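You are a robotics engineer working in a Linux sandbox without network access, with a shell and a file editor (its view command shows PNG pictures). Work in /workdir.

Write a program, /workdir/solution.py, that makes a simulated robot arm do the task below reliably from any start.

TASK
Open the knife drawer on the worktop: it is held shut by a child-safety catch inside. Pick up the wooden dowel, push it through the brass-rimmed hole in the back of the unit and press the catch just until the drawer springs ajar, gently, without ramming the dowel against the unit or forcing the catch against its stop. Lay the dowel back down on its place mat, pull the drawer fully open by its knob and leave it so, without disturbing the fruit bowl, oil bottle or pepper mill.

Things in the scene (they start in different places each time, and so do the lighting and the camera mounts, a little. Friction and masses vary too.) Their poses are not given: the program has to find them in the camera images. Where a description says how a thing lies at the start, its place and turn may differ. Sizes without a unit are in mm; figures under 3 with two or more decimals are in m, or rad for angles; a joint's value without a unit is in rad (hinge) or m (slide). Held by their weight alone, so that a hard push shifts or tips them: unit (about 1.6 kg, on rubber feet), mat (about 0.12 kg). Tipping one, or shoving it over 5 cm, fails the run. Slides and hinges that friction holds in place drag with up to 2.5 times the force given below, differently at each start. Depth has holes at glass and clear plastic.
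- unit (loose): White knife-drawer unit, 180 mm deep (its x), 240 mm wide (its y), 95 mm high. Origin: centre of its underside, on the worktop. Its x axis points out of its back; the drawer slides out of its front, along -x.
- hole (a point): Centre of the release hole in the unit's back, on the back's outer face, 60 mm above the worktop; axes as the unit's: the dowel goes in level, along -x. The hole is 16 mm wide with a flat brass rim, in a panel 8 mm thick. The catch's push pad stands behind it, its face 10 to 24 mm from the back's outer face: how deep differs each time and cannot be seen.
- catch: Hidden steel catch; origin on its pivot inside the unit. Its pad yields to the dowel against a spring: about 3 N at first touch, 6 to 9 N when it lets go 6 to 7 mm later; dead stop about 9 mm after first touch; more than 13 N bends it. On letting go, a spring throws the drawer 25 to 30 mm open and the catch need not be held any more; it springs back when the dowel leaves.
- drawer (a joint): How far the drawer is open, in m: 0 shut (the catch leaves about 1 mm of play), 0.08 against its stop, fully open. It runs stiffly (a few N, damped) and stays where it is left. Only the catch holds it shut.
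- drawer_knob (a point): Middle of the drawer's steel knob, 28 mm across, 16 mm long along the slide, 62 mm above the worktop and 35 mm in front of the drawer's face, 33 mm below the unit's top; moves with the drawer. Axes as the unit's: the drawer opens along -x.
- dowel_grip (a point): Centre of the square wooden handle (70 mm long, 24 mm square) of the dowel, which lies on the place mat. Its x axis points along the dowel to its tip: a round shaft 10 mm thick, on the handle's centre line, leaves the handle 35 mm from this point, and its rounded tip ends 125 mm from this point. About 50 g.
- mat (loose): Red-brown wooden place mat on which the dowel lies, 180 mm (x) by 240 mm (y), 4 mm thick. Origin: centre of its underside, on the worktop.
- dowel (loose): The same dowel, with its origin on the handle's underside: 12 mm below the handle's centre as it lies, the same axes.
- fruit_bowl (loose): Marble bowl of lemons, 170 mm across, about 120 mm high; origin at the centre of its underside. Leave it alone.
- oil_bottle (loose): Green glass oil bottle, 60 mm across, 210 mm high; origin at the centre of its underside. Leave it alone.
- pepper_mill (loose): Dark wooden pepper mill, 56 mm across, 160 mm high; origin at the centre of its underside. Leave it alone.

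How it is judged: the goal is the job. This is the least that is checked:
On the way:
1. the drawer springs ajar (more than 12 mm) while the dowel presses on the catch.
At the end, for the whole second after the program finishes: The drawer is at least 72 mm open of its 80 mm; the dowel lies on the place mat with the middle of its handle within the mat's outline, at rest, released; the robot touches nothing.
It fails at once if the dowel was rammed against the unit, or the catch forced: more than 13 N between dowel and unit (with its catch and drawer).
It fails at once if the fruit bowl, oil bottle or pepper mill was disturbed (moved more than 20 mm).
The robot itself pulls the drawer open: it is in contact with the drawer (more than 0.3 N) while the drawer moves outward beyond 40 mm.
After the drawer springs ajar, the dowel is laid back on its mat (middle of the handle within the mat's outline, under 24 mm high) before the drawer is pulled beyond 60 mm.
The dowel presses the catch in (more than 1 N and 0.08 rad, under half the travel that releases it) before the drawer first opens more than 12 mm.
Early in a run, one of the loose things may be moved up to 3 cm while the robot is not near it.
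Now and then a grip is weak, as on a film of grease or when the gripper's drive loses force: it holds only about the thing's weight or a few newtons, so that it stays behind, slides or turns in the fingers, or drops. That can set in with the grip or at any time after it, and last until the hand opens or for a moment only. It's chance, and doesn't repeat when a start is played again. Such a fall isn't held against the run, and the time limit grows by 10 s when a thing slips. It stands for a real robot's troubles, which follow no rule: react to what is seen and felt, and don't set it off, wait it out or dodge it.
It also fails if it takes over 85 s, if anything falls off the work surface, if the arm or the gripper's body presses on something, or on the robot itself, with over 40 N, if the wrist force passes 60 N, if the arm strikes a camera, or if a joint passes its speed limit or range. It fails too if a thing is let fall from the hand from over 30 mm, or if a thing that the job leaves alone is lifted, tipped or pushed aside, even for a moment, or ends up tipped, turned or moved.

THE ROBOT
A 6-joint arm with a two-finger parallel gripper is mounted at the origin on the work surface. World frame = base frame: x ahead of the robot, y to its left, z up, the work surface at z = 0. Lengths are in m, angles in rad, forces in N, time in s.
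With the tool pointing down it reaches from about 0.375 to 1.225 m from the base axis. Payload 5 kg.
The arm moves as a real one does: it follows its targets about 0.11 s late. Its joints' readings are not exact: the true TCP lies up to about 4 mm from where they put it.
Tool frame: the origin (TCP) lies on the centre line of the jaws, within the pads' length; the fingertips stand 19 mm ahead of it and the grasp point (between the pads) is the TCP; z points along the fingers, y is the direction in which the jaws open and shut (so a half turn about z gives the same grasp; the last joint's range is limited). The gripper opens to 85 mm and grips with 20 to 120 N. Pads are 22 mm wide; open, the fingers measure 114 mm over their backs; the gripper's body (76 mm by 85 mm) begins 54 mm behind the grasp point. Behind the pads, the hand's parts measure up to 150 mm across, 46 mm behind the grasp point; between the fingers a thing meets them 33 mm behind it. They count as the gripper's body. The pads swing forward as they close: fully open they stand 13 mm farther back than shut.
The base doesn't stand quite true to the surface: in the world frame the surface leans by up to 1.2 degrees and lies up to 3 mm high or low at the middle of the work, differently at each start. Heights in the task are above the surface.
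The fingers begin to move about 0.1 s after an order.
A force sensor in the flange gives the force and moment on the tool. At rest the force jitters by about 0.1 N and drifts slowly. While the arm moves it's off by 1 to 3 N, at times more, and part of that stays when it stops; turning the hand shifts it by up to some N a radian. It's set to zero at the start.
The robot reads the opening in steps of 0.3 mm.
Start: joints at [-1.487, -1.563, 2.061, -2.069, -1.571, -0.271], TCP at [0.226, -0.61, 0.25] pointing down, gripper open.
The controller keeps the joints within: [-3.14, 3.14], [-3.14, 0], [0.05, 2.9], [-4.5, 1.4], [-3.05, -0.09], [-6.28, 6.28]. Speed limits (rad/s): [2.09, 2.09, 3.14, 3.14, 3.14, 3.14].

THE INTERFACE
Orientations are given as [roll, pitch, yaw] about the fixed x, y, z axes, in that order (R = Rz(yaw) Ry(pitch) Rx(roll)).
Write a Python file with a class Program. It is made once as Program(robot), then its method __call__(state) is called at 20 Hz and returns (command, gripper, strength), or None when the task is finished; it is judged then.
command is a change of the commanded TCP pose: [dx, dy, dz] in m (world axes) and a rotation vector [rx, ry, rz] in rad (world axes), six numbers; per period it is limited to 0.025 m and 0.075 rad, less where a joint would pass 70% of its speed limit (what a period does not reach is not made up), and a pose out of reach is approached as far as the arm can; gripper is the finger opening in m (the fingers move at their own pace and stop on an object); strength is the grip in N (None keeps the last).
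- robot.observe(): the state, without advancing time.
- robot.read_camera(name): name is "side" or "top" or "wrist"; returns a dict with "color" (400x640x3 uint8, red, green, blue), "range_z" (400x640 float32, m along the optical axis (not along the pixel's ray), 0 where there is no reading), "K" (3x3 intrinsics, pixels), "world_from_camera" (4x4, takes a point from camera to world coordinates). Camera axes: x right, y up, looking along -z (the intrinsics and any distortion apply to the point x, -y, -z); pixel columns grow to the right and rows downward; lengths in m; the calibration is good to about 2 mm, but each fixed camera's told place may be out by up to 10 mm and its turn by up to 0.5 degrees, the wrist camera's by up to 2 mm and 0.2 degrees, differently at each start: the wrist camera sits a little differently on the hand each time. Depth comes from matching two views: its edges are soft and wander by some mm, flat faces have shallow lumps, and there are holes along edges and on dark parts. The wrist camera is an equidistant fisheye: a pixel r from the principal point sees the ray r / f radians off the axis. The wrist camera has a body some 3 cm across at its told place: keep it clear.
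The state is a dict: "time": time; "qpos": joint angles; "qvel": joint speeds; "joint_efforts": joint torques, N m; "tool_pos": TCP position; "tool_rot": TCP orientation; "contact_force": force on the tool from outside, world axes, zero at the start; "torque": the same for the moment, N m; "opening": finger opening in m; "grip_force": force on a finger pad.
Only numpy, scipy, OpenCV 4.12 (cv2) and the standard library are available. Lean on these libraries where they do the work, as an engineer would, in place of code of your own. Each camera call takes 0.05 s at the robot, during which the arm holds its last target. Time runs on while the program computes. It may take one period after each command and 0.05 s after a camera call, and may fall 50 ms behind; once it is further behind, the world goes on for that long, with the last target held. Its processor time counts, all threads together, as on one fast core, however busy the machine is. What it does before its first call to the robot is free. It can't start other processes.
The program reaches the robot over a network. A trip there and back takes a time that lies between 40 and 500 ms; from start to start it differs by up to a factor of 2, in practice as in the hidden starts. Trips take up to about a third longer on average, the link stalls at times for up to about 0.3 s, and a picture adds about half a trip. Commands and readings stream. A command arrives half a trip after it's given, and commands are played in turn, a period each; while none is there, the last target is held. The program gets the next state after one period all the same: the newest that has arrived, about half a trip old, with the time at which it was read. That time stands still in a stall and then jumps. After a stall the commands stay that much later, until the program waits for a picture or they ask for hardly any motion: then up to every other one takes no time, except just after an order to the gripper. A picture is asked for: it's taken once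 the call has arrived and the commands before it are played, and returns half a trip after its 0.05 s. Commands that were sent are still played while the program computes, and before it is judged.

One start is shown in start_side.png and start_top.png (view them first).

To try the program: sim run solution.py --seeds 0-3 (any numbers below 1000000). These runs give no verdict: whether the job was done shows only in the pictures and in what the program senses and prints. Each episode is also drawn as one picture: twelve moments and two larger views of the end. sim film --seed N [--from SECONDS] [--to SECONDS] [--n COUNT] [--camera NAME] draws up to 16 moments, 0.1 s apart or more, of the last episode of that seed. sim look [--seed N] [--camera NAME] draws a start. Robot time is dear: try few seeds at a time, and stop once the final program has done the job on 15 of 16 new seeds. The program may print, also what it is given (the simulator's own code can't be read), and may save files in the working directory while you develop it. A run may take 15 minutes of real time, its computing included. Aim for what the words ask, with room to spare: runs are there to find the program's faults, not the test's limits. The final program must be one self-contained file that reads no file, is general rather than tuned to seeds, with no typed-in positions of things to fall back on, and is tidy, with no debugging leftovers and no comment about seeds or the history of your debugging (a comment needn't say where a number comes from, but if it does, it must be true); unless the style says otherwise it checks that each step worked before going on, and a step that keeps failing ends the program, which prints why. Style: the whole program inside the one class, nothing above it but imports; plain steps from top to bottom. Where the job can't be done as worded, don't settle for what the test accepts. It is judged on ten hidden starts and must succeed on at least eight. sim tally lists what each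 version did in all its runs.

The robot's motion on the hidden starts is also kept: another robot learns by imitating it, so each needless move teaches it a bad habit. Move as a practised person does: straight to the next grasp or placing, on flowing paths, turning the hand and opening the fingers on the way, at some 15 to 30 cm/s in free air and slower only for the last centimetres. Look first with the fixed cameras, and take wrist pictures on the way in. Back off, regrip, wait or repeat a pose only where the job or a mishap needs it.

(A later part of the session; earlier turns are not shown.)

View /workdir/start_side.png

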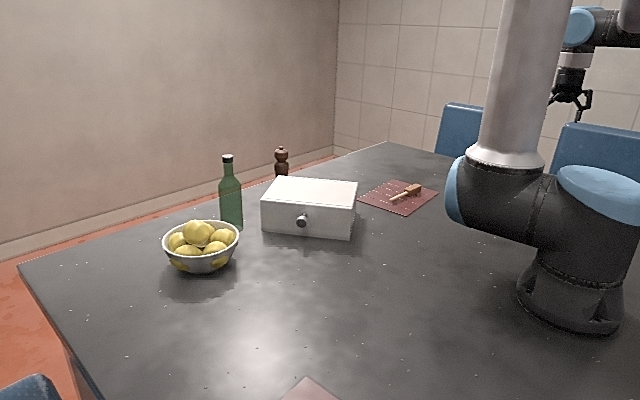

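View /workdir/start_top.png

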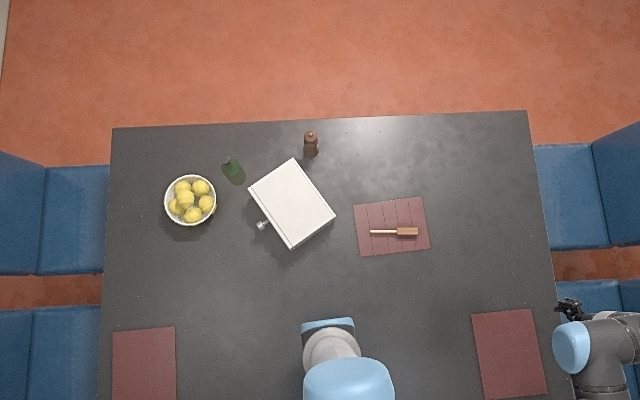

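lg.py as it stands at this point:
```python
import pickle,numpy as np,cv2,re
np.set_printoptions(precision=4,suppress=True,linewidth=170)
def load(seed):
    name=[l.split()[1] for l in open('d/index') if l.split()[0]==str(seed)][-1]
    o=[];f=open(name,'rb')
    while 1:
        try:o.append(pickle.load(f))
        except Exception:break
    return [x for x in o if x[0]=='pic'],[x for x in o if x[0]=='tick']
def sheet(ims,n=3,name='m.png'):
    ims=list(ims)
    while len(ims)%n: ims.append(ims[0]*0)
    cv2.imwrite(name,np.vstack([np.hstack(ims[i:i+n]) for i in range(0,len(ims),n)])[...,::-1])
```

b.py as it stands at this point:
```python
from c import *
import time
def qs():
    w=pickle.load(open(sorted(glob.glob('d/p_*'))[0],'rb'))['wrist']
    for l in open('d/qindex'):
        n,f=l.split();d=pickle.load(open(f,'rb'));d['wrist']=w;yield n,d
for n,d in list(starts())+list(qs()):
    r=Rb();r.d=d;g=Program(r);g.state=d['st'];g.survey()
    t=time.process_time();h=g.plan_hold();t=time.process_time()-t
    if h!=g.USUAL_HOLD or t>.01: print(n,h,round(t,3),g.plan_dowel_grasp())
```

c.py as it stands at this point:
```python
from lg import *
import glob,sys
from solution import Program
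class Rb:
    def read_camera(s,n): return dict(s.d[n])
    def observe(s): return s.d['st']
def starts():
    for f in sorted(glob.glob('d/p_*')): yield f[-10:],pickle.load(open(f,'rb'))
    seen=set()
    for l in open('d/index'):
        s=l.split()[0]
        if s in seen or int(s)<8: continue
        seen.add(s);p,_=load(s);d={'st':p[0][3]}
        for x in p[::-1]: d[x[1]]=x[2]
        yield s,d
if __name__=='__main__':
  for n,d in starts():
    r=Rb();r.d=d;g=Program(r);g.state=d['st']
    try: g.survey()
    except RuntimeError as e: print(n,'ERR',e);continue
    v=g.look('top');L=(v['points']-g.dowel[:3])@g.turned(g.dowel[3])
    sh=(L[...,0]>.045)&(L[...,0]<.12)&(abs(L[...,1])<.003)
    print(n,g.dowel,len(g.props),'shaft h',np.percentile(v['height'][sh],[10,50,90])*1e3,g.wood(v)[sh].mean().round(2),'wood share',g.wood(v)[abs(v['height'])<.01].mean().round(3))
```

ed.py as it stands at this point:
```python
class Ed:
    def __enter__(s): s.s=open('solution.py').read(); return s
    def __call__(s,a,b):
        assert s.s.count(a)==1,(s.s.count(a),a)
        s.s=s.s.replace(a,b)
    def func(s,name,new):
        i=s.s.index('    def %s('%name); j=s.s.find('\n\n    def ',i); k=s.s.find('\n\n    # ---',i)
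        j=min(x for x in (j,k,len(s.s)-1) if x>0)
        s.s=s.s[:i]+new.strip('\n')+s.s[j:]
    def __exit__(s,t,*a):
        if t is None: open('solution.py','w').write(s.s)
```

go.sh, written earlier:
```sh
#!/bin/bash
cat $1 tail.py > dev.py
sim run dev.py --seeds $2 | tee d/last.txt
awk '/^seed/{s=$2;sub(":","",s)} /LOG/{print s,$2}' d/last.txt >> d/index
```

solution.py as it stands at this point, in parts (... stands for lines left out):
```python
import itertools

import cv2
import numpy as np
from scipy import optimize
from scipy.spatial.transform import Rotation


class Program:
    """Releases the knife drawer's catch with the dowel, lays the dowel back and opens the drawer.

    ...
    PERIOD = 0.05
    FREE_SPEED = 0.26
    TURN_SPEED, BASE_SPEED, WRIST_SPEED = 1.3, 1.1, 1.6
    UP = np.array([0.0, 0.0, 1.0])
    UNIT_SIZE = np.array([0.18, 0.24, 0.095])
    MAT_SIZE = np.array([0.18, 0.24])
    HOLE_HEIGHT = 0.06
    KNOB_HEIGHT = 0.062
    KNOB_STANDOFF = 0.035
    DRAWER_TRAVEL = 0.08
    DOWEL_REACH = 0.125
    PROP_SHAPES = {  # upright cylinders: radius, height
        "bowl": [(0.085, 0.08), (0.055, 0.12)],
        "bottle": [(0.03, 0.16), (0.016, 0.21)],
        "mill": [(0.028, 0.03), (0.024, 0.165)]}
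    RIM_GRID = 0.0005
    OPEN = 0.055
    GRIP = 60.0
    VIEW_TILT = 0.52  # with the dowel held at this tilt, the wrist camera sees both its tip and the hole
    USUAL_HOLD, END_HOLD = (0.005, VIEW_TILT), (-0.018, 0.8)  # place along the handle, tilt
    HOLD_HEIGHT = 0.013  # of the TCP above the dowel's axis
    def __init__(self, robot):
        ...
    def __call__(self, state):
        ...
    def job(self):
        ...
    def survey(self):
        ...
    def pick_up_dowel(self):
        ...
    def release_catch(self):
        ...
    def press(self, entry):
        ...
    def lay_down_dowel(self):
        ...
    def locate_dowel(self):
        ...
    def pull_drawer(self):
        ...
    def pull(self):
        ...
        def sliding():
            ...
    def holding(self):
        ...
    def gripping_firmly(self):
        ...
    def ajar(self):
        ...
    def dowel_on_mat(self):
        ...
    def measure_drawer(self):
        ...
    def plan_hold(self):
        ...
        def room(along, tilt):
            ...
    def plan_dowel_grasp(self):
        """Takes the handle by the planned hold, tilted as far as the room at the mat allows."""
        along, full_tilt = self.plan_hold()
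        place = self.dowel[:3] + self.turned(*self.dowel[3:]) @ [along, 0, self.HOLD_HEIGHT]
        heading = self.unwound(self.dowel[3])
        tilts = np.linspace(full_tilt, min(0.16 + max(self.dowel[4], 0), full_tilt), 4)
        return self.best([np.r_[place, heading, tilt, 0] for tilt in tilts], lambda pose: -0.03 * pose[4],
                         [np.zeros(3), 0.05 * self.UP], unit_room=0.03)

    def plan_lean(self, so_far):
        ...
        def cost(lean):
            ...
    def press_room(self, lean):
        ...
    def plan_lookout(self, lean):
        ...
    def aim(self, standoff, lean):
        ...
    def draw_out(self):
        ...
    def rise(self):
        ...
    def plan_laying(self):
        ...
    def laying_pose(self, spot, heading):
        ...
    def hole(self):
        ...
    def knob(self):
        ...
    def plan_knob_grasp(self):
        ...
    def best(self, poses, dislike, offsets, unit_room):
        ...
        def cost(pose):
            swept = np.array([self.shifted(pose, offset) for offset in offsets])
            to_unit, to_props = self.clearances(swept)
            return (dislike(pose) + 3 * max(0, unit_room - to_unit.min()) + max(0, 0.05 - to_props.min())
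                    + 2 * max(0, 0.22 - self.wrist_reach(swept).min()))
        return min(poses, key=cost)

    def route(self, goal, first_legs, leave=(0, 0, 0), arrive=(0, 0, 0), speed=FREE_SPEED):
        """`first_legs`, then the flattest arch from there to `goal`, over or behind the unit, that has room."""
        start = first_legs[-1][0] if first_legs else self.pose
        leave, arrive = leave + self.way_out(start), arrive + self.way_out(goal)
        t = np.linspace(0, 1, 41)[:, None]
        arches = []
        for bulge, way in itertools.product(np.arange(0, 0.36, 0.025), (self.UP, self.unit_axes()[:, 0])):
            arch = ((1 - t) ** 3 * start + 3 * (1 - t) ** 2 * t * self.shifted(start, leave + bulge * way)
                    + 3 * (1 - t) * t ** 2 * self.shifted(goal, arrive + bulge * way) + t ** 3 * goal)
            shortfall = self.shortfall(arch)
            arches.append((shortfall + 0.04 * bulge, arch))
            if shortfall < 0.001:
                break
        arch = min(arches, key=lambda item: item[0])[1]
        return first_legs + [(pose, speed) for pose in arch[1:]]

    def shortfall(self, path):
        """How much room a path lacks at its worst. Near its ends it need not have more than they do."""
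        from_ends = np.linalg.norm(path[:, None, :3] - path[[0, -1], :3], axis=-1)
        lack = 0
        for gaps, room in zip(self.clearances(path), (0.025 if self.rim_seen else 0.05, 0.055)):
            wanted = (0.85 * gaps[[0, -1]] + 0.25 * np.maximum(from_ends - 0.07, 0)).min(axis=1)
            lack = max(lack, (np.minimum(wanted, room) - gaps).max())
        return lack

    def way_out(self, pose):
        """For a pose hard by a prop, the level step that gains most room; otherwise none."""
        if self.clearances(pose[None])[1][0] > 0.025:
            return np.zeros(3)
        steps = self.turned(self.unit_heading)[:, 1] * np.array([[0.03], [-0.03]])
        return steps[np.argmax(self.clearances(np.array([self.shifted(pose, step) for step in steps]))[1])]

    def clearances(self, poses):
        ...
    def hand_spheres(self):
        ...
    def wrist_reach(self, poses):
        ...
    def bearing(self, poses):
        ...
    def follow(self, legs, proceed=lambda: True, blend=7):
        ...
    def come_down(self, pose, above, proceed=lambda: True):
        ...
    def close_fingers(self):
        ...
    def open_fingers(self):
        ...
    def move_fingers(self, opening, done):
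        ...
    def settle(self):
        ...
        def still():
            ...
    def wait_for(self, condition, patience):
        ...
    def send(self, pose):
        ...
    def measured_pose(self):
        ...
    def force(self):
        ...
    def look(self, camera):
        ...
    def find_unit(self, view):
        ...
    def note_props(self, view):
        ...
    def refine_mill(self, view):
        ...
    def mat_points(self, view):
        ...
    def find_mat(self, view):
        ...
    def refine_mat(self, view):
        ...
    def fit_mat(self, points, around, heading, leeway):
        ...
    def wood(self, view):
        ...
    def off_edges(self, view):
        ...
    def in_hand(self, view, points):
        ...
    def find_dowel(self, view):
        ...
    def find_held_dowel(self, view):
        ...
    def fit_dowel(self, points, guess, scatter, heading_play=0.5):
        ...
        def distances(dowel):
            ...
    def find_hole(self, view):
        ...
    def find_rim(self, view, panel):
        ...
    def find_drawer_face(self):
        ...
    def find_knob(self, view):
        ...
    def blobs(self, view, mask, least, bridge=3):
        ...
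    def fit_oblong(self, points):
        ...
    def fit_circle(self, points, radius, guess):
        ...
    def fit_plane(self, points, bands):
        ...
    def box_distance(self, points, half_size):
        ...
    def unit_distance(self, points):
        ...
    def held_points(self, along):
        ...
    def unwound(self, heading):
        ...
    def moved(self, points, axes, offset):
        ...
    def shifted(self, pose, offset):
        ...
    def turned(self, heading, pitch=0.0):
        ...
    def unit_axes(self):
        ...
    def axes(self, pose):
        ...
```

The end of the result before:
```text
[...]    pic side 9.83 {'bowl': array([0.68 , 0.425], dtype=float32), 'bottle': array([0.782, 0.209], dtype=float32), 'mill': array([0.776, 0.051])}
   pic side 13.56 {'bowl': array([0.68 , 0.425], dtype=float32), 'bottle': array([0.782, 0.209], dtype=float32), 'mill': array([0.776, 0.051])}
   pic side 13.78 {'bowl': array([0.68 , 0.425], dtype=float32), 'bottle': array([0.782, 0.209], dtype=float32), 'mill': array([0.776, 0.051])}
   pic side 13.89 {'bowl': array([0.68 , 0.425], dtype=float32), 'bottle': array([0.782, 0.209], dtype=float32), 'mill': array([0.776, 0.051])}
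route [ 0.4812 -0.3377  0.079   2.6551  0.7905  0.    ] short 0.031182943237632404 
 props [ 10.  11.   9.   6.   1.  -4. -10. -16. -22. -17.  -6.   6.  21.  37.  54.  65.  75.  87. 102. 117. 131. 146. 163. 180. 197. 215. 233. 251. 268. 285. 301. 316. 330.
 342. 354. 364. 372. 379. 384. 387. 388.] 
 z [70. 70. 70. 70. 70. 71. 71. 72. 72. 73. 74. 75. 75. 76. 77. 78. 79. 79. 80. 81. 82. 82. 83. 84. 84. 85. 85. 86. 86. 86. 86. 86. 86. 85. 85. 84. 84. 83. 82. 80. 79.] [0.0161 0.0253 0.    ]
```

```bash
cd /workdir && ls d/route_*; cat > b.py <<'E'
from lg import *
from solution import Program
goal,first,a,k,dd=pickle.load(open('d/route_14.pkl','rb'))
g=Program(None);g.__dict__.update(dd);start=first[-1][0];print(start,goal,k)
t=np.linspace(0,1,41)[:,None];back=g.unit_axes()[:,0];db=-g.turned(start[3])[:,0]
for wn,wo in (('wayout',g.way_out(start)),('none',np.zeros(3))):
  for n,way in (('up',g.UP),('back',back),('up+dowelback',(g.UP+db)*.7)):
    row=[]
    for bulge in np.arange(0,.36,.05):
        arch=((1-t)**3*start+3*(1-t)**2*t*g.shifted(start,wo+bulge*way)+3*(1-t)*t**2*g.shifted(goal,k['arrive']+bulge*way)+t**3*goal)
        row.append('%4.0f/%4.0f'%(g.shortfall(arch)*1e3,g.clearances(arch)[1].min()*1e3))
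    print(wn,n,row)
E
python3 b.py
```

```text
d/route_0.pkl
d/route_14.pkl
d/route_5.pkl
d/route_9.pkl
[0.8234 0.0933 0.0695 2.6551 0.7905 0.75  ] [ 0.4812 -0.3377  0.079   2.6551  0.7905  0.    ] {'arrive': array([0.  , 0.  , 0.02])}
wayout up ['  42/ -34', '  43/ -34', '  47/ -34', '  52/ -34', '  43/ -25', '  33/ -13', '  26/  -6', '  21/  -1']
wayout back ['  42/ -34', '  44/ -36', '  30/ -22', '  38/ -27', '  39/ -23', '  47/ -26', '  40/ -16', '  29/  -5']
wayout up+dowelback ['  42/ -34', '  41/ -32', '  40/ -30', '  36/ -22', '  42/ -23', '  42/ -20', '  35/ -10', '  32/  -3']
none up ['  42/ -33', '  43/ -33', '  46/ -33', '  51/ -33', '  46/ -30', '  38/ -22', '  29/ -13', '  27/  -6']
none back ['  42/ -33', '  43/ -35', '  32/ -24', '  31/ -21', '  41/ -27', '  45/ -25', '  44/ -20', '  37/ -12']
none up+dowelback ['  42/ -33', '  41/ -33', '  41/ -32', '  33/ -20', '  38/ -21', '  44/ -21', '  42/ -18', '  33/  -9']
```

```bash
cd /workdir && cat > plans.py <<'E'
from c import *
import copy,time,importlib
def qs():
    w=pickle.load(open(sorted(glob.glob('d/p_*'))[0],'rb'))['wrist']
    for l in open('d/qindex'):
        n,f=l.split();d=pickle.load(open(f,'rb'));d['wrist']=w;yield n,d
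S=[]
for n,d in list(starts())+list(qs()):
    r=Rb();r.d=d;g=Program(r);g.state=d['st'];g.survey()
    S.append((n,{k:v for k,v in g.__dict__.items() if k not in('robot','steps','rays')}))
pickle.dump(S,open('d/surveys.pkl','wb'))
E
python3 plans.py
cat > mc.py <<'E'
from lg import *
import sys,time,importlib,copy
Program=importlib.import_module(sys.argv[1]).Program
S=pickle.load(open('d/surveys.pkl','rb'));rng=np.random.default_rng(0)
cases=list(S)
while len(cases)<int(sys.argv[2]):
    a,b,c,e=(S[i][1] for i in rng.integers(len(S),size=4));d=copy.deepcopy(a)
    d['props']={'bowl':b['props']['bowl'],'bottle':c['props']['bottle'],'mill':e['props']['mill']}
    g=Program(None);g.__dict__.update(d)
    if min(g.unit_distance(np.r_[p,.05][None])[0]-g.PROP_SHAPES[k][0][0] for k,p in d['props'].items())<.02 or np.linalg.norm(d['props']['mill']-d['props']['bottle'])<.085: continue
    cases.append(('s%d'%len(cases),d))
blocked=bad=0;lens=[];cpu=[];tops=[]
for n,d in cases:
    g=Program(None);g.__dict__.update(copy.deepcopy(d));rep=[];L=0
    def go(name,f,skip=0):
        global L
        t=time.process_time();legs=f();cpu.append(time.process_time()-t)
        path=np.array([g.pose]+[p for p,_ in legs]);u,p=g.clearances(path);k=len(path)-41
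        L+=np.linalg.norm(np.diff(path[:,:3],axis=0),axis=1).sum();tops.append(path[:,2].max())
        for w,x in (('unit',u[k:]),('prop',p)):
            if x.min()<min(x[0],x[-1],.02)-.003: rep.append('%s %s %.0f (ends %.0f %.0f)'%(name,w,x.min()*1e3,x[0]*1e3,x[-1]*1e3))
        if g.wrist_reach(path).min()<.19: rep.append('%s reach %.2f'%(name,g.wrist_reach(path).min()))
        g.pose=path[-1]
    try:
        grasp=g.plan_dowel_grasp();go('hover',lambda:g.route(g.shifted(grasp,.09*g.UP),[],arrive=.03*g.UP));g.pose=grasp
        g.held=np.r_[(g.dowel[:3]-grasp[:3])@g.axes(grasp),0,-grasp[4]]
        lean=g.plan_lean((0,0));go('lookout',lambda:g.route(g.plan_lookout(lean),[],leave=.05*g.UP));g.rim_seen=True
        lean=g.plan_lean(lean);room=g.press_room(lean)
        if room<.002: blocked+=1
        else:
            go('aim',lambda:g.route(g.aim(.022,lean),[],speed=.15));g.pose=g.aim(-.025,lean);g.drawer=.028
        go('back',lambda:g.route(g.shifted(g.plan_laying(),.05*g.UP),g.draw_out(),arrive=.02*g.UP));g.pose=g.plan_laying();g.held=None
        if room>=.002:
            grasp=g.plan_knob_grasp();back=g.axes(grasp)[:,2]
            go('knob',lambda:g.route(g.shifted(grasp,.08*back),g.rise(),leave=.05*g.UP,arrive=.03*back))
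    except RuntimeError as e: rep.append('STOP %s'%e)
    lens.append(L)
    if rep: bad+=1;print(n,'room %.0f'%(room*1e3),np.round(lean,2),round(-grasp[4],2),rep)
print('cases',len(cases),'blocked',blocked,'flagged',bad,'len',np.mean(lens),np.max(lens),'cpu',np.mean(cpu),np.max(cpu),'top',np.max(tops))
E
python3 mc.py solution 800
```

```text
542232.pkl room 12 [0.75 0.23] -0.0 ['back prop 7 (ends 19 375)']
291 room 5 [-0.75 -0.29] -0.0 ['back prop 5 (ends 11 375)']
500 room 12 [0.75 0.23] -0.0 ['back prop 7 (ends 19 375)']
s139 room -6 [0.75 0.29] -0.8 ['lookout prop 3 (ends 214 13)', 'back prop 6 (ends 13 278)']
s186 room 16 [0.5  0.16] -0.0 ['back prop 8 (ends 16 365)']
s273 room 16 [0.75 0.23] -0.0 ['back prop 6 (ends 43 399)']
s318 room 5 [0.5  0.29] -0.0 ['back prop 2 (ends 5 303)']
s460 room 13 [-0.75 -0.08] -0.0 ['back prop 13 (ends 18 399)']
s508 room 10 [0.5  0.23] -0.0 ['back prop 9 (ends 15 306)']
s784 room 13 [-0.75 -0.23] -0.0 ['back prop 14 (ends 17 311)']
cases 800 blocked 12 flagged 10 len 1.6860518155355007 2.991356997400791 cpu 0.0032023787344064507 0.03262356800000177 top 0.3639819391332932
```

```bash
cd /workdir && cp solution.py v12.py && python3 - <<'E'
from ed import Ed
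with Ed() as rep:
    rep("from scipy import optimize","from scipy import interpolate, optimize")
    rep.func('route','''
    def route(self, goal, first_legs, leave=(0, 0, 0), arrive=(0, 0, 0), speed=FREE_SPEED):
        """`first_legs`, then the flattest arch from there to `goal`, over or behind the unit, that has room.
        A squarer arch, which gets clear before it sets off, serves where round ones don't."""
        start = first_legs[-1][0] if first_legs else self.pose
        leave, arrive = leave + self.way_out(start), arrive + self.way_out(goal)
        shapes = [(0.04 * bulge + 0.002 * squareness, bulge * way, squareness) for bulge in np.arange(0, 0.36, 0.025)
                  for way in (self.UP, self.unit_axes()[:, 0]) for squareness in (1, 3)]
        least, chosen = np.inf, None
        for detour, bulge, squareness in sorted(shapes, key=lambda shape: shape[0]):
            if detour > least - 0.001:
                break
            corners = np.repeat([self.shifted(start, leave + bulge), self.shifted(goal, arrive + bulge)], squareness, 0)
            arch = interpolate.BPoly(np.vstack([start, corners, goal])[:, None], [0, 1])(np.linspace(0, 1, 61))
            cost = detour + self.shortfall(arch)
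            if cost < least:
                least, chosen = cost, arch
        gaps = self.clearances(chosen)[1]
        if gaps.min() < min(gaps[0], gaps[-1], 0) - 0.003:
            raise RuntimeError("there is no clear way past the things on the worktop")
        return first_legs + [(pose, speed) for pose in chosen[1:]]
''')
    rep.func('shortfall','''
    def shortfall(self, path):
        """How much room a path lacks at its worst, near misses counting extra.
        Near its ends it need not have more than they do."""
        from_ends = np.linalg.norm(path[:, None, :3] - path[[0, -1], :3], axis=-1)
        lack = 0
        for gaps, room in zip(self.clearances(path), (0.025 if self.rim_seen else 0.05, 0.055)):
            wanted = (0.85 * gaps[[0, -1]] + 0.25 * np.maximum(from_ends - 0.07, 0)).min(axis=1)
            near_miss = max(0, min(wanted.min(), 0.015) - gaps.min())
            lack = max(lack, (np.minimum(wanted, room) - gaps).max() + 3 * near_miss)
        return lack
''')
E
sed -i 's/k=len(path)-41/k=len(path)-(61 if sys.argv[1]=="solution" else 41)/; s/^        lean=g.plan_lean(lean);room/        g.props["mill"]=g.props["mill"]+prng.normal(size=2)*.008;lean=g.plan_lean(lean);room/; s/^blocked=bad=0/prng=np.random.default_rng(1);blocked=bad=0/' mc.py
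python3 mc.py v12 800; python3 mc.py solution 800
cat > b.py <<'E'
from lg import *
from solution import Program
for f in ('5','14'):
    goal,first,a,k,dd=pickle.load(open('d/route_%s.pkl'%f,'rb'))
    g=Program(None);g.__dict__.update(dd)
    path=np.array([q for q,_ in g.route(goal,first,*a,**k)]);print((g.clearances(path)[1]*1e3).round(0),(path[:,2]*1e3).round(0))
E
python3 b.py
```

```text
542232.pkl room 10 [0.75 0.16] -0.0 ['back prop 2 (ends 15 377)']
500 room 12 [0.75 0.23] -0.0 ['back prop 5 (ends 19 377)']
s139 room -8 [0.75 0.29] -0.8 ['lookout prop 3 (ends 214 13)', 'back prop 2 (ends 13 281)']
s273 room 12 [0.75 0.16] -0.0 ['back prop -10 (ends 46 402)']
s318 room 9 [0.5  0.29] -0.0 ['back prop 5 (ends 9 299)']
s358 room 15 [-0.75 -0.08] -0.0 ['back prop 15 (ends 37 398)']
s460 room 11 [-0.75 -0.08] -0.0 ['back prop 11 (ends 17 397)']
s508 room 13 [0.5  0.23] -0.0 ['back prop 12 (ends 17 303)']
s607 room 2 [0.75 0.29] -0.0 ['back prop 2 (ends 6 346)']
cases 800 blocked 9 flagged 9 len 1.687972320086679 2.9839837920337557 cpu 0.003539627194876921 0.038490304999999836 top 0.3639819391332932
s273 room 12 [0.75 0.16] -0.0 ['back prop 12 (ends 46 402)']
s358 room 15 [-0.75 -0.08] -0.0 ['back prop 15 (ends 37 398)']
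s460 room 11 [-0.75 -0.08] -0.0 ['back prop 11 (ends 17 397)']
cases 800 blocked 9 flagged 3 len 1.6874594901629514 2.942084184402074 cpu 0.0059326205502260075 0.09926418400000081 top 0.44765750619146716
[403. 404. 406. 407. 407. 406. 405. 403. 402. 399. 396. 392. 388. 383. 377. 370. 362. 353. 343. 333. 322. 310. 297. 284. 267. 248. 229. 210. 191. 173. 157. 140. 125.
 111.  99.  90.  84.  80.  77.  76.  75.  74.  72.  70.  68.  67.  66.  64.  61.  59.  55.  51.  47.  43.  39.  38.  37.  37.  37.  37.] [ 52.  74.  95. 113. 129. 144. 158. 169. 180. 190. 198. 206. 212. 219. 224. 229. 233. 237. 241. 244. 247. 250. 252. 255. 257. 259. 261. 262. 264. 265. 266. 267. 268.
 269. 269. 270. 270. 270. 269. 268. 267. 266. 264. 262. 259. 255. 251. 247. 241. 235. 228. 220. 211. 201. 189. 177. 162. 146. 129. 110.]
[ 10.  13.  16.  19.  21.  23.  24.  25.  25.  26.  27.  28.  29.  30.  31.  32.  34.  38.  41.  43.  46.  49.  53.  60.  69.  81.  90. 102. 117. 131. 146. 162. 179.
 196. 214. 232. 250. 267. 283. 299. 313. 327. 339. 350. 360. 368. 376. 381. 386. 389. 392. 393. 394. 393. 392. 391. 390. 389. 388. 388. 388.] [ 70.  89. 106. 122. 137. 149. 161. 171. 180. 189. 196. 203. 209. 214. 219. 223. 227. 231. 234. 237. 239. 242. 244. 246. 248. 250. 251. 253. 254. 255. 256. 257. 258.
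 259. 259. 260. 260. 260. 259. 258. 257. 256. 254. 252. 249. 246. 242. 237. 232. 226. 219. 211. 202. 192. 181. 168. 154. 138. 120. 101.  79.]
```

```bash
cd /workdir && cat > b.py <<'E'
from lg import *
from solution import Program
g=Program(None)
p,t=load(500);print([(round(x[1]['time'],2),round(float(g.wrist_reach(x[4][None])[0]),3),round(x[1]['qpos'][2],2)) for x in t[-24::3]])
for s in sorted({l.split()[0] for l in open('d/index')},key=int):
    p,t=load(s)
    if len(t[5][4])==6: print(s,round(g.wrist_reach(np.array([x[4] for x in t[2:]])).min(),3),round(max(x[1]['qpos'][2] for x in t),2),end=' | ')
E
python3 b.py
python3 - <<'E'
from ed import Ed
with Ed() as rep:
    rep('''            raise RuntimeError("there is no clear way past the things on the worktop")
''','''            raise RuntimeError("there is no clear way past the things on the worktop")
        if self.wrist_reach(chosen).min() < 0.17:
            raise RuntimeError("the arm can't get there without folding onto itself")
''')
    rep("along, full_tilt = self.plan_hold()","along, full_tilt = self.USUAL_HOLD if self.ajar() else self.plan_hold()")
E
./go.sh solution.py 500,503; cat d/last.txt
```

```text
[(20.84, 0.416, np.float64(2.36)), (20.98, 0.369, np.float64(2.45)), (21.13, 0.317, np.float64(2.54)), (21.28, 0.267, np.float64(2.62)), (21.43, 0.22, np.float64(2.71)), (21.59, 0.178, np.float64(2.79)), (21.74, 0.151, np.float64(2.85)), (21.88, 0.137, np.float64(2.88))]
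0 0.386 2.42 | 1 0.325 2.42 | 2 0.306 2.62 | 3 0.232 2.75 | 4 0.35 2.42 | 5 0.287 2.58 | 6 0.363 2.43 | 18 0.374 2.4 | 20 0.269 2.62 | 22 0.347 2.49 | 23 0.401 2.35 | 28 0.314 2.6 | 32 0.32 2.53 | 40 0.305 2.6 | 41 0.256 2.69 | 42 0.391 2.42 | 124 0.392 2.36 | 133 0.239 2.74 | 147 0.33 2.53 | 189 0.379 2.37 | 197 0.455 2.22 | 207 0.481 2.14 | 214 0.322 2.54 | 243 0.336 2.51 | 288 0.258 2.63 | 291 0.282 2.58 | 297 0.313 2.55 | 500 0.133 2.89 | 501 0.283 2.64 | seed 500: ran (27.82 s, 0.32 s of it while the program computed)
  peaks (forces smoothed over 0.04 s; joint_speed as a share of its limit): {'wrist_N': 8.26, 'joint_speed': 0.4}
  printed:
    LOG d/r_1799215976221930300.pkl
    Done: the dowel is on its mat and the drawer is 78 mm open.
seed 503: ran (22.74 s, 0.06 s of it while the program computed)
  peaks (forces smoothed over 0.04 s; joint_speed as a share of its limit): {'wrist_N': 9.24, 'joint_speed': 0.49}
  printed:
    LOG d/r_1799215976224910895.pkl
    Done: the dowel is on its mat and the drawer is 79 mm open.
seed 500 drawn, picture: /workdir/pics/film_89_500.png
seed 503 drawn, picture: /workdir/pics/film_89_503.png
2 run
```

View /workdir/pics/film_89_500.png

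```bash
cd /workdir && sim tally | tail -5; cat > t2.py <<'E'
from lg import *
import sys,itertools
for s in sys.argv[1:]:
    p,t=load(s);print('seed',s)
    for k,grp in itertools.groupby(t,key=lambda x:'/'.join(x[5][1:3])):
        grp=list(grp);F=np.array([x[1]['contact_force'] for x in grp]);d=F-F[0]
        print('  %5.2f %-32s F0 %s maxdelta %.1f  max|F| %.1f'%(grp[0][1]['time'],k,F[0].round(1),np.linalg.norm(d,axis=1).max(),np.linalg.norm(F,axis=1).max()))
E
python3 t2.py 503 500
```

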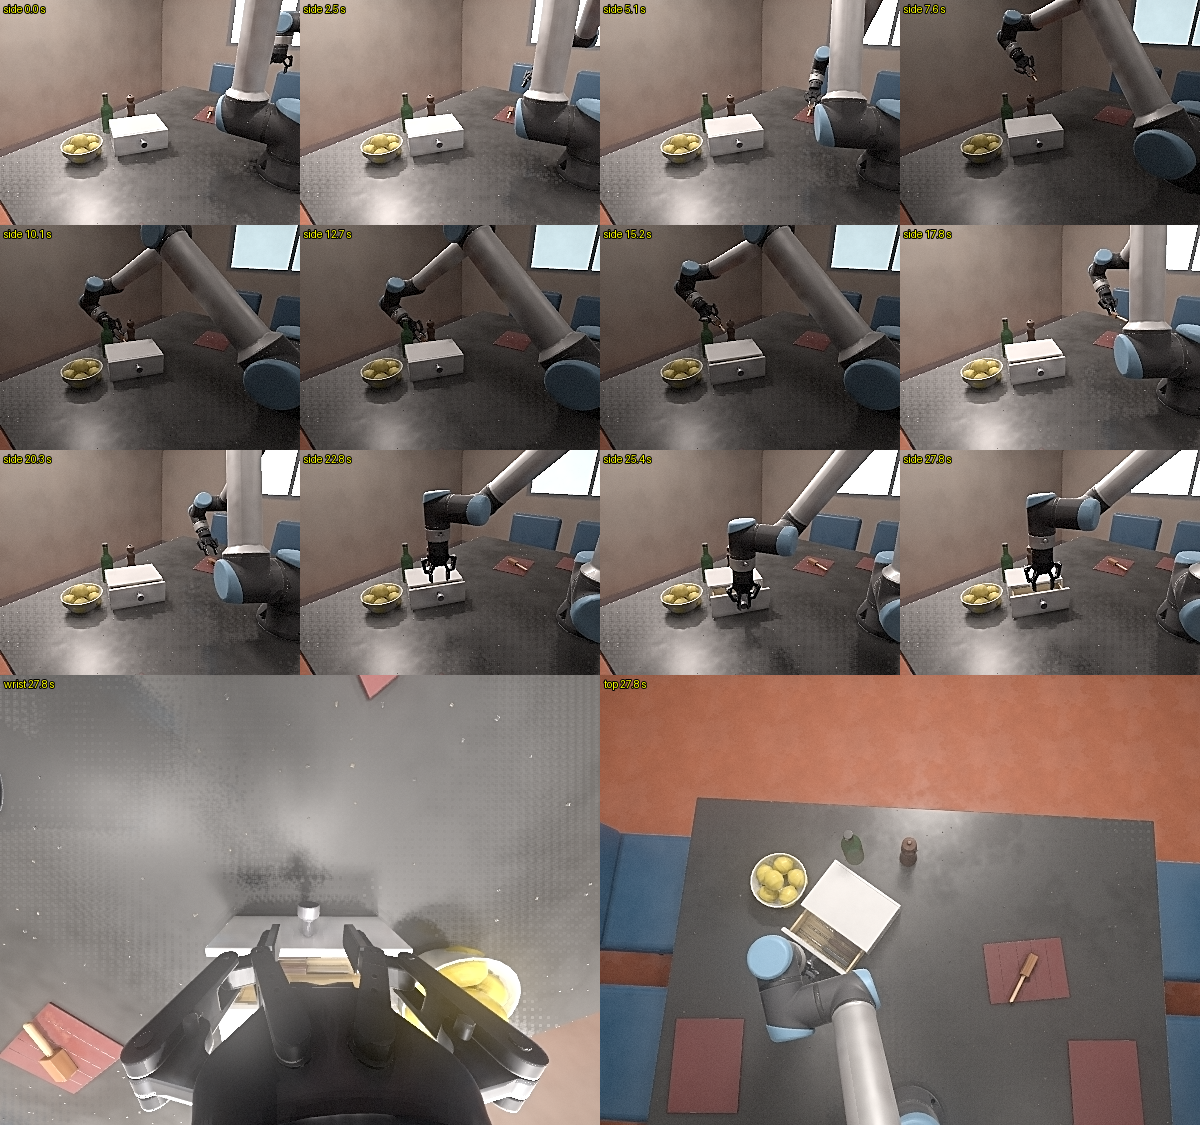

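```text
version 11, solution.py: 4 runs, on seeds 500-503; peak wrist force 19 N, highest fall 0 mm, largest shift of a thing to be left alone 0 mm
version 12, probe.py: 40 runs, on seeds 600-639; peak wrist force 0 N, highest fall 0 mm, largest shift of a thing to be left alone 0 mm
version 13, dev.py: 2 runs, on seeds 500-501; peak wrist force 18 N, highest fall 0 mm, largest shift of a thing to be left alone 626 mm
version 14, dev.py: 2 runs, on seeds 500,503; peak wrist force 9 N, highest fall 0 mm, largest shift of a thing to be left alone 0 mm
The program as it stands hasn't run.
seed 503
   0.00 pick_up_dowel/follow             F0 [0. 0. 0.] maxdelta 4.4  max|F| 4.4
   2.19 pick_up_dowel/come_down          F0 [ 1.6 -0.6 -1.8] maxdelta 4.4  max|F| 2.5
   3.47 pick_up_dowel/close_fingers      F0 [ 0.4 -1.7 -0.5] maxdelta 4.0  max|F| 2.8
   3.92 release_catch/follow             F0 [-0.2 -1.3  2.5] maxdelta 6.9  max|F| 4.7
   7.35 release_catch/press              F0 [ 2.4  1.1 -1.2] maxdelta 5.5  max|F| 7.0
  11.21 lay_down_dowel/follow            F0 [ 6.5 -2.2 -0.5] maxdelta 6.8  max|F| 6.9
  13.68 lay_down_dowel/come_down         F0 [ 0.5 -0.9 -1.4] maxdelta 2.5  max|F| 2.2
  14.57 open_fingers/move_fingers        F0 [ 1.3  0.6 -1.3] maxdelta 2.0  max|F| 1.9
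  14.89 pull_drawer/follow               F0 [ 1.1 -0.4  0.5] maxdelta 4.1  max|F| 5.2
  17.54 pull_drawer/come_down            F0 [ 2.  -0.5  0.3] maxdelta 3.4  max|F| 5.4
  18.63 pull_drawer/close_fingers        F0 [ 3.4 -2.4 -0.5] maxdelta 1.1  max|F| 4.2
  19.02 pull_drawer/pull                 F0 [ 0.3 -4.  11.2] maxdelta 12.2  max|F| 11.9
  20.26 pull_drawer/open_fingers         F0 [ 6.1 -6.3 -0.9] maxdelta 5.1  max|F| 8.8
  20.55 pull_drawer/follow               F0 [ 3.5 -2.4  0.1] maxdelta 2.1  max|F| 5.2
  21.29                                  F0 [ 3.3 -1.6  0.6] maxdelta 0.0  max|F| 3.7
seed 500
   0.00 pick_up_dowel/follow             F0 [0. 0. 0.] maxdelta 12.7  max|F| 12.7
   3.12 pick_up_dowel/come_down          F0 [ 9.1 -1.8 -2.8] maxdelta 2.9  max|F| 12.0
   4.33 pick_up_dowel/close_fingers      F0 [ 9.3 -2.7 -3.3] maxdelta 1.5  max|F| 10.6
   4.76 release_catch/follow             F0 [ 9.3 -3.1  0.9] maxdelta 9.3  max|F| 11.7
  10.44 release_catch/press              F0 [ 6.  -6.2 -4.1] maxdelta 5.6  max|F| 14.3
  13.78 lay_down_dowel/follow            F0 [10.7 -8.8 -3.3] maxdelta 9.5  max|F| 14.2
  18.19 lay_down_dowel/come_down         F0 [ 7.   0.1 -4.8] maxdelta 3.5  max|F| 10.1
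  19.21 open_fingers/move_fingers        F0 [ 7.6 -0.9 -3.6] maxdelta 1.3  max|F| 8.7
  19.54 pull_drawer/follow               F0 [ 7.9 -1.  -2.6] maxdelta 5.4  max|F| 13.3
  22.78 pull_drawer/come_down            F0 [11.3 -2.7  0.6] maxdelta 2.3  max|F| 13.1
  23.85 pull_drawer/close_fingers        F0 [11.4 -3.4  0.3] maxdelta 0.7  max|F| 12.4
  24.23 pull_drawer/pull                 F0 [ 9.7 -6.  10.5] maxdelta 9.9  max|F| 16.4
  25.28 pull_drawer/open_fingers         F0 [14.6 -8.2  0.7] maxdelta 5.9  max|F| 17.6
  25.62 pull_drawer/follow               F0 [11.8 -3.5  0.1] maxdelta 2.6  max|F| 13.9
  26.37                                  F0 [10.7 -3.4  0.3] maxdelta 0.0  max|F| 11.2
```

```bash
cd /workdir && awk 'length>120' solution.py; md5sum solution.py; sim run solution.py --seeds 700-703
```

```text
ea92a8297e131570523a975123800094  solution.py
seed 700: ran (20.17 s, 0.07 s of it while the program computed)
  peaks (forces smoothed over 0.04 s; joint_speed as a share of its limit): {'wrist_N': 10.08, 'joint_speed': 0.55}
  printed:
    Done: the dowel is on its mat and the drawer is 80 mm open.
seed 701: ran (26.08 s, 0.23 s of it while the program computed)
  peaks (forces smoothed over 0.04 s; joint_speed as a share of its limit): {'wrist_N': 9.32, 'joint_speed': 0.44}
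  printed:
    The grip on the dowel has given way.
    Done: the dowel is on its mat and the drawer is 79 mm open.
seed 702: ran (22.68 s, 0.07 s of it while the program computed)
  peaks (forces smoothed over 0.04 s; joint_speed as a share of its limit): {'wrist_N': 7.75, 'joint_speed': 0.32}
  printed:
    Done: the dowel is on its mat and the drawer is 78 mm open.
seed 703: ran (24.96 s, 0.22 s of it while the program computed)
  peaks (forces smoothed over 0.04 s; joint_speed as a share of its limit): {'wrist_N': 9.68, 'joint_speed': 0.39}
  printed:
    Done: the dowel is on its mat and the drawer is 78 mm open.
seed 700 drawn, picture: /workdir/pics/film_93_700.png
seed 701 drawn, picture: /workdir/pics/film_93_701.png
seed 702 drawn, picture: /workdir/pics/film_93_702.png
seed 703 drawn, picture: /workdir/pics/film_93_703.png
4 run
```

```bash
cd /workdir && sim run solution.py --seeds 704-707
```

View /workdir/pics/film_93_701.png

```text
seed 704: ran (23.13 s, 0.06 s of it while the program computed)
  peaks (forces smoothed over 0.04 s; joint_speed as a share of its limit): {'wrist_N': 10.98, 'joint_speed': 0.56}
  printed:
    Done: the dowel is on its mat and the drawer is 79 mm open.
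seed 705: ran (22.45 s, 0.07 s of it while the program computed)
  peaks (forces smoothed over 0.04 s; joint_speed as a share of its limit): {'wrist_N': 10.16, 'joint_speed': 0.42}
  printed:
    Done: the dowel is on its mat and the drawer is 81 mm open.
seed 706: ran (22.71 s, 0.07 s of it while the program computed)
  peaks (forces smoothed over 0.04 s; joint_speed as a share of its limit): {'wrist_N': 10.18, 'joint_speed': 0.47}
  printed:
    Done: the dowel is on its mat and the drawer is 78 mm open.
seed 707: ran (23.63 s, 0.07 s of it while the program computed)
  peaks (forces smoothed over 0.04 s; joint_speed as a share of its limit): {'wrist_N': 7.9, 'joint_speed': 0.56}
  printed:
    Done: the dowel is on its mat and the drawer is 80 mm open.
seed 704 drawn, picture: /workdir/pics/film_97_704.png
seed 705 drawn, picture: /workdir/pics/film_97_705.png
seed 706 drawn, picture: /workdir/pics/film_97_706.png
seed 707 drawn, picture: /workdir/pics/film_97_707.png
4 run
```

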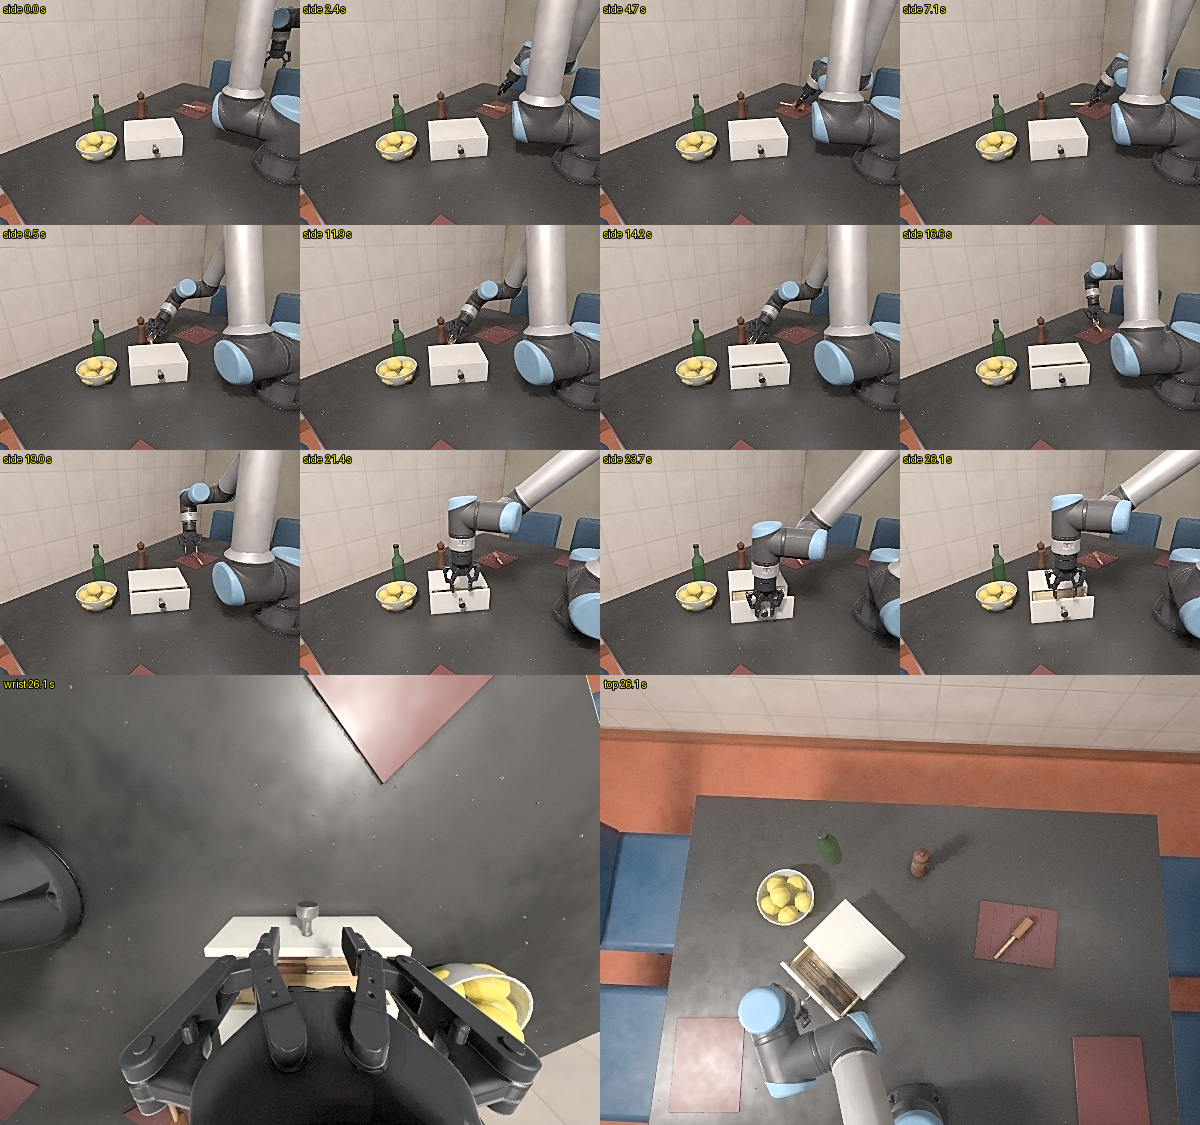

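```bash
cd /workdir && sim run solution.py --seeds 708-711 | grep -v drawn
```

```text
seed 708: ran (23.76 s, 0.23 s of it while the program computed)
  peaks (forces smoothed over 0.04 s; joint_speed as a share of its limit): {'wrist_N': 10.4, 'joint_speed': 0.36}
  printed:
    Done: the dowel is on its mat and the drawer is 81 mm open.
seed 709: ran (21.77 s, 0.05 s of it while the program computed)
  peaks (forces smoothed over 0.04 s; joint_speed as a share of its limit): {'wrist_N': 10.13, 'joint_speed': 0.38}
  printed:
    Done: the dowel is on its mat and the drawer is 77 mm open.
seed 710: ran (25.31 s, 0.05 s of it while the program computed)
  peaks (forces smoothed over 0.04 s; joint_speed as a share of its limit): {'wrist_N': 11.5, 'joint_speed': 0.4}
  printed:
    The grip on the dowel has given way.
    Done: the dowel is on its mat and the drawer is 79 mm open.
seed 711: ran (21.62 s, 0.06 s of it while the program computed)
  peaks (forces smoothed over 0.04 s; joint_speed as a share of its limit): {'wrist_N': 7.6, 'joint_speed': 0.47}
  printed:
    Done: the dowel is on its mat and the drawer is 79 mm open.
4 run
```

```bash
cd /workdir && sim run solution.py --seeds 712-715 | grep -v drawn; sim tally | tail -3; md5sum solution.py
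python3 - <<'E'
import cv2,glob,numpy as np
ims=[]
for s in range(700,716):
    im=cv2.imread(sorted(glob.glob('pics/film_*_%d.png'%s))[-1])[675+90:1125-40,600+60:1200-60]
    im=cv2.resize(im,(400,267));cv2.putText(im,str(s),(5,20),0,.7,(255,255,255),2);ims.append(im)
cv2.imwrite('m.png',np.vstack([np.hstack(ims[i:i+4]) for i in range(0,16,4)]))
E
```

View /workdir/m.png

```text
seed 712: ran (20.64 s, 0.05 s of it while the program computed)
  peaks (forces smoothed over 0.04 s; joint_speed as a share of its limit): {'wrist_N': 8.69, 'joint_speed': 0.53}
  printed:
    Done: the dowel is on its mat and the drawer is 80 mm open.
seed 713: ran (22.41 s, 0.05 s of it while the program computed)
  peaks (forces smoothed over 0.04 s; joint_speed as a share of its limit): {'wrist_N': 10.55, 'joint_speed': 0.57}
  printed:
    Done: the dowel is on its mat and the drawer is 79 mm open.
seed 714: ran (23.34 s, 0.05 s of it while the program computed)
  peaks (forces smoothed over 0.04 s; joint_speed as a share of its limit): {'wrist_N': 11.85, 'joint_speed': 0.41}
  printed:
    Done: the dowel is on its mat and the drawer is 79 mm open.
seed 715: ran (23.79 s, 0.05 s of it while the program computed)
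  peaks (forces smoothed over 0.04 s; joint_speed as a share of its limit): {'wrist_N': 12.59, 'joint_speed': 0.45}
  printed:
    Done: the dowel is on its mat and the drawer is 79 mm open.
4 run
version 13, dev.py: 2 runs, on seeds 500-501; peak wrist force 18 N, highest fall 0 mm, largest shift of a thing to be left alone 626 mm
version 14, dev.py: 2 runs, on seeds 500,503; peak wrist force 9 N, highest fall 0 mm, largest shift of a thing to be left alone 0 mm
version 15, solution.py as it stands: 16 runs, on seeds 700-715; peak wrist force 13 N, highest fall 0 mm, largest shift of a thing to be left alone 0 mm
ea92a8297e131570523a975123800094  solution.py
```

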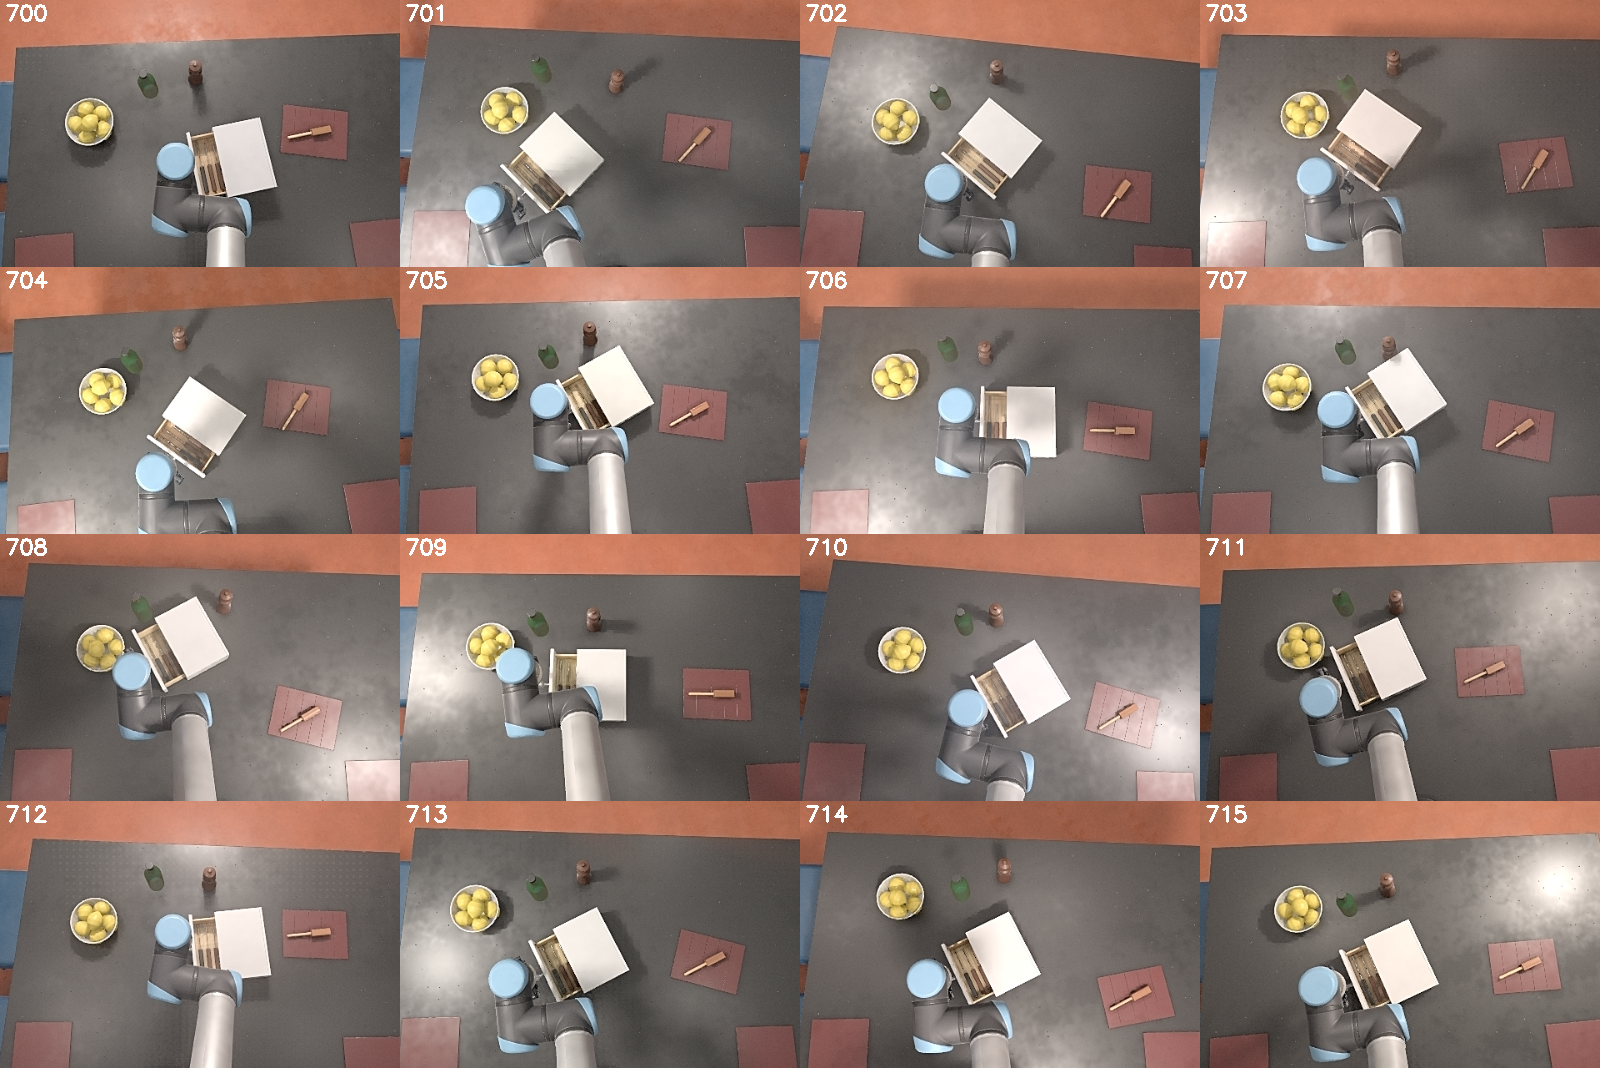

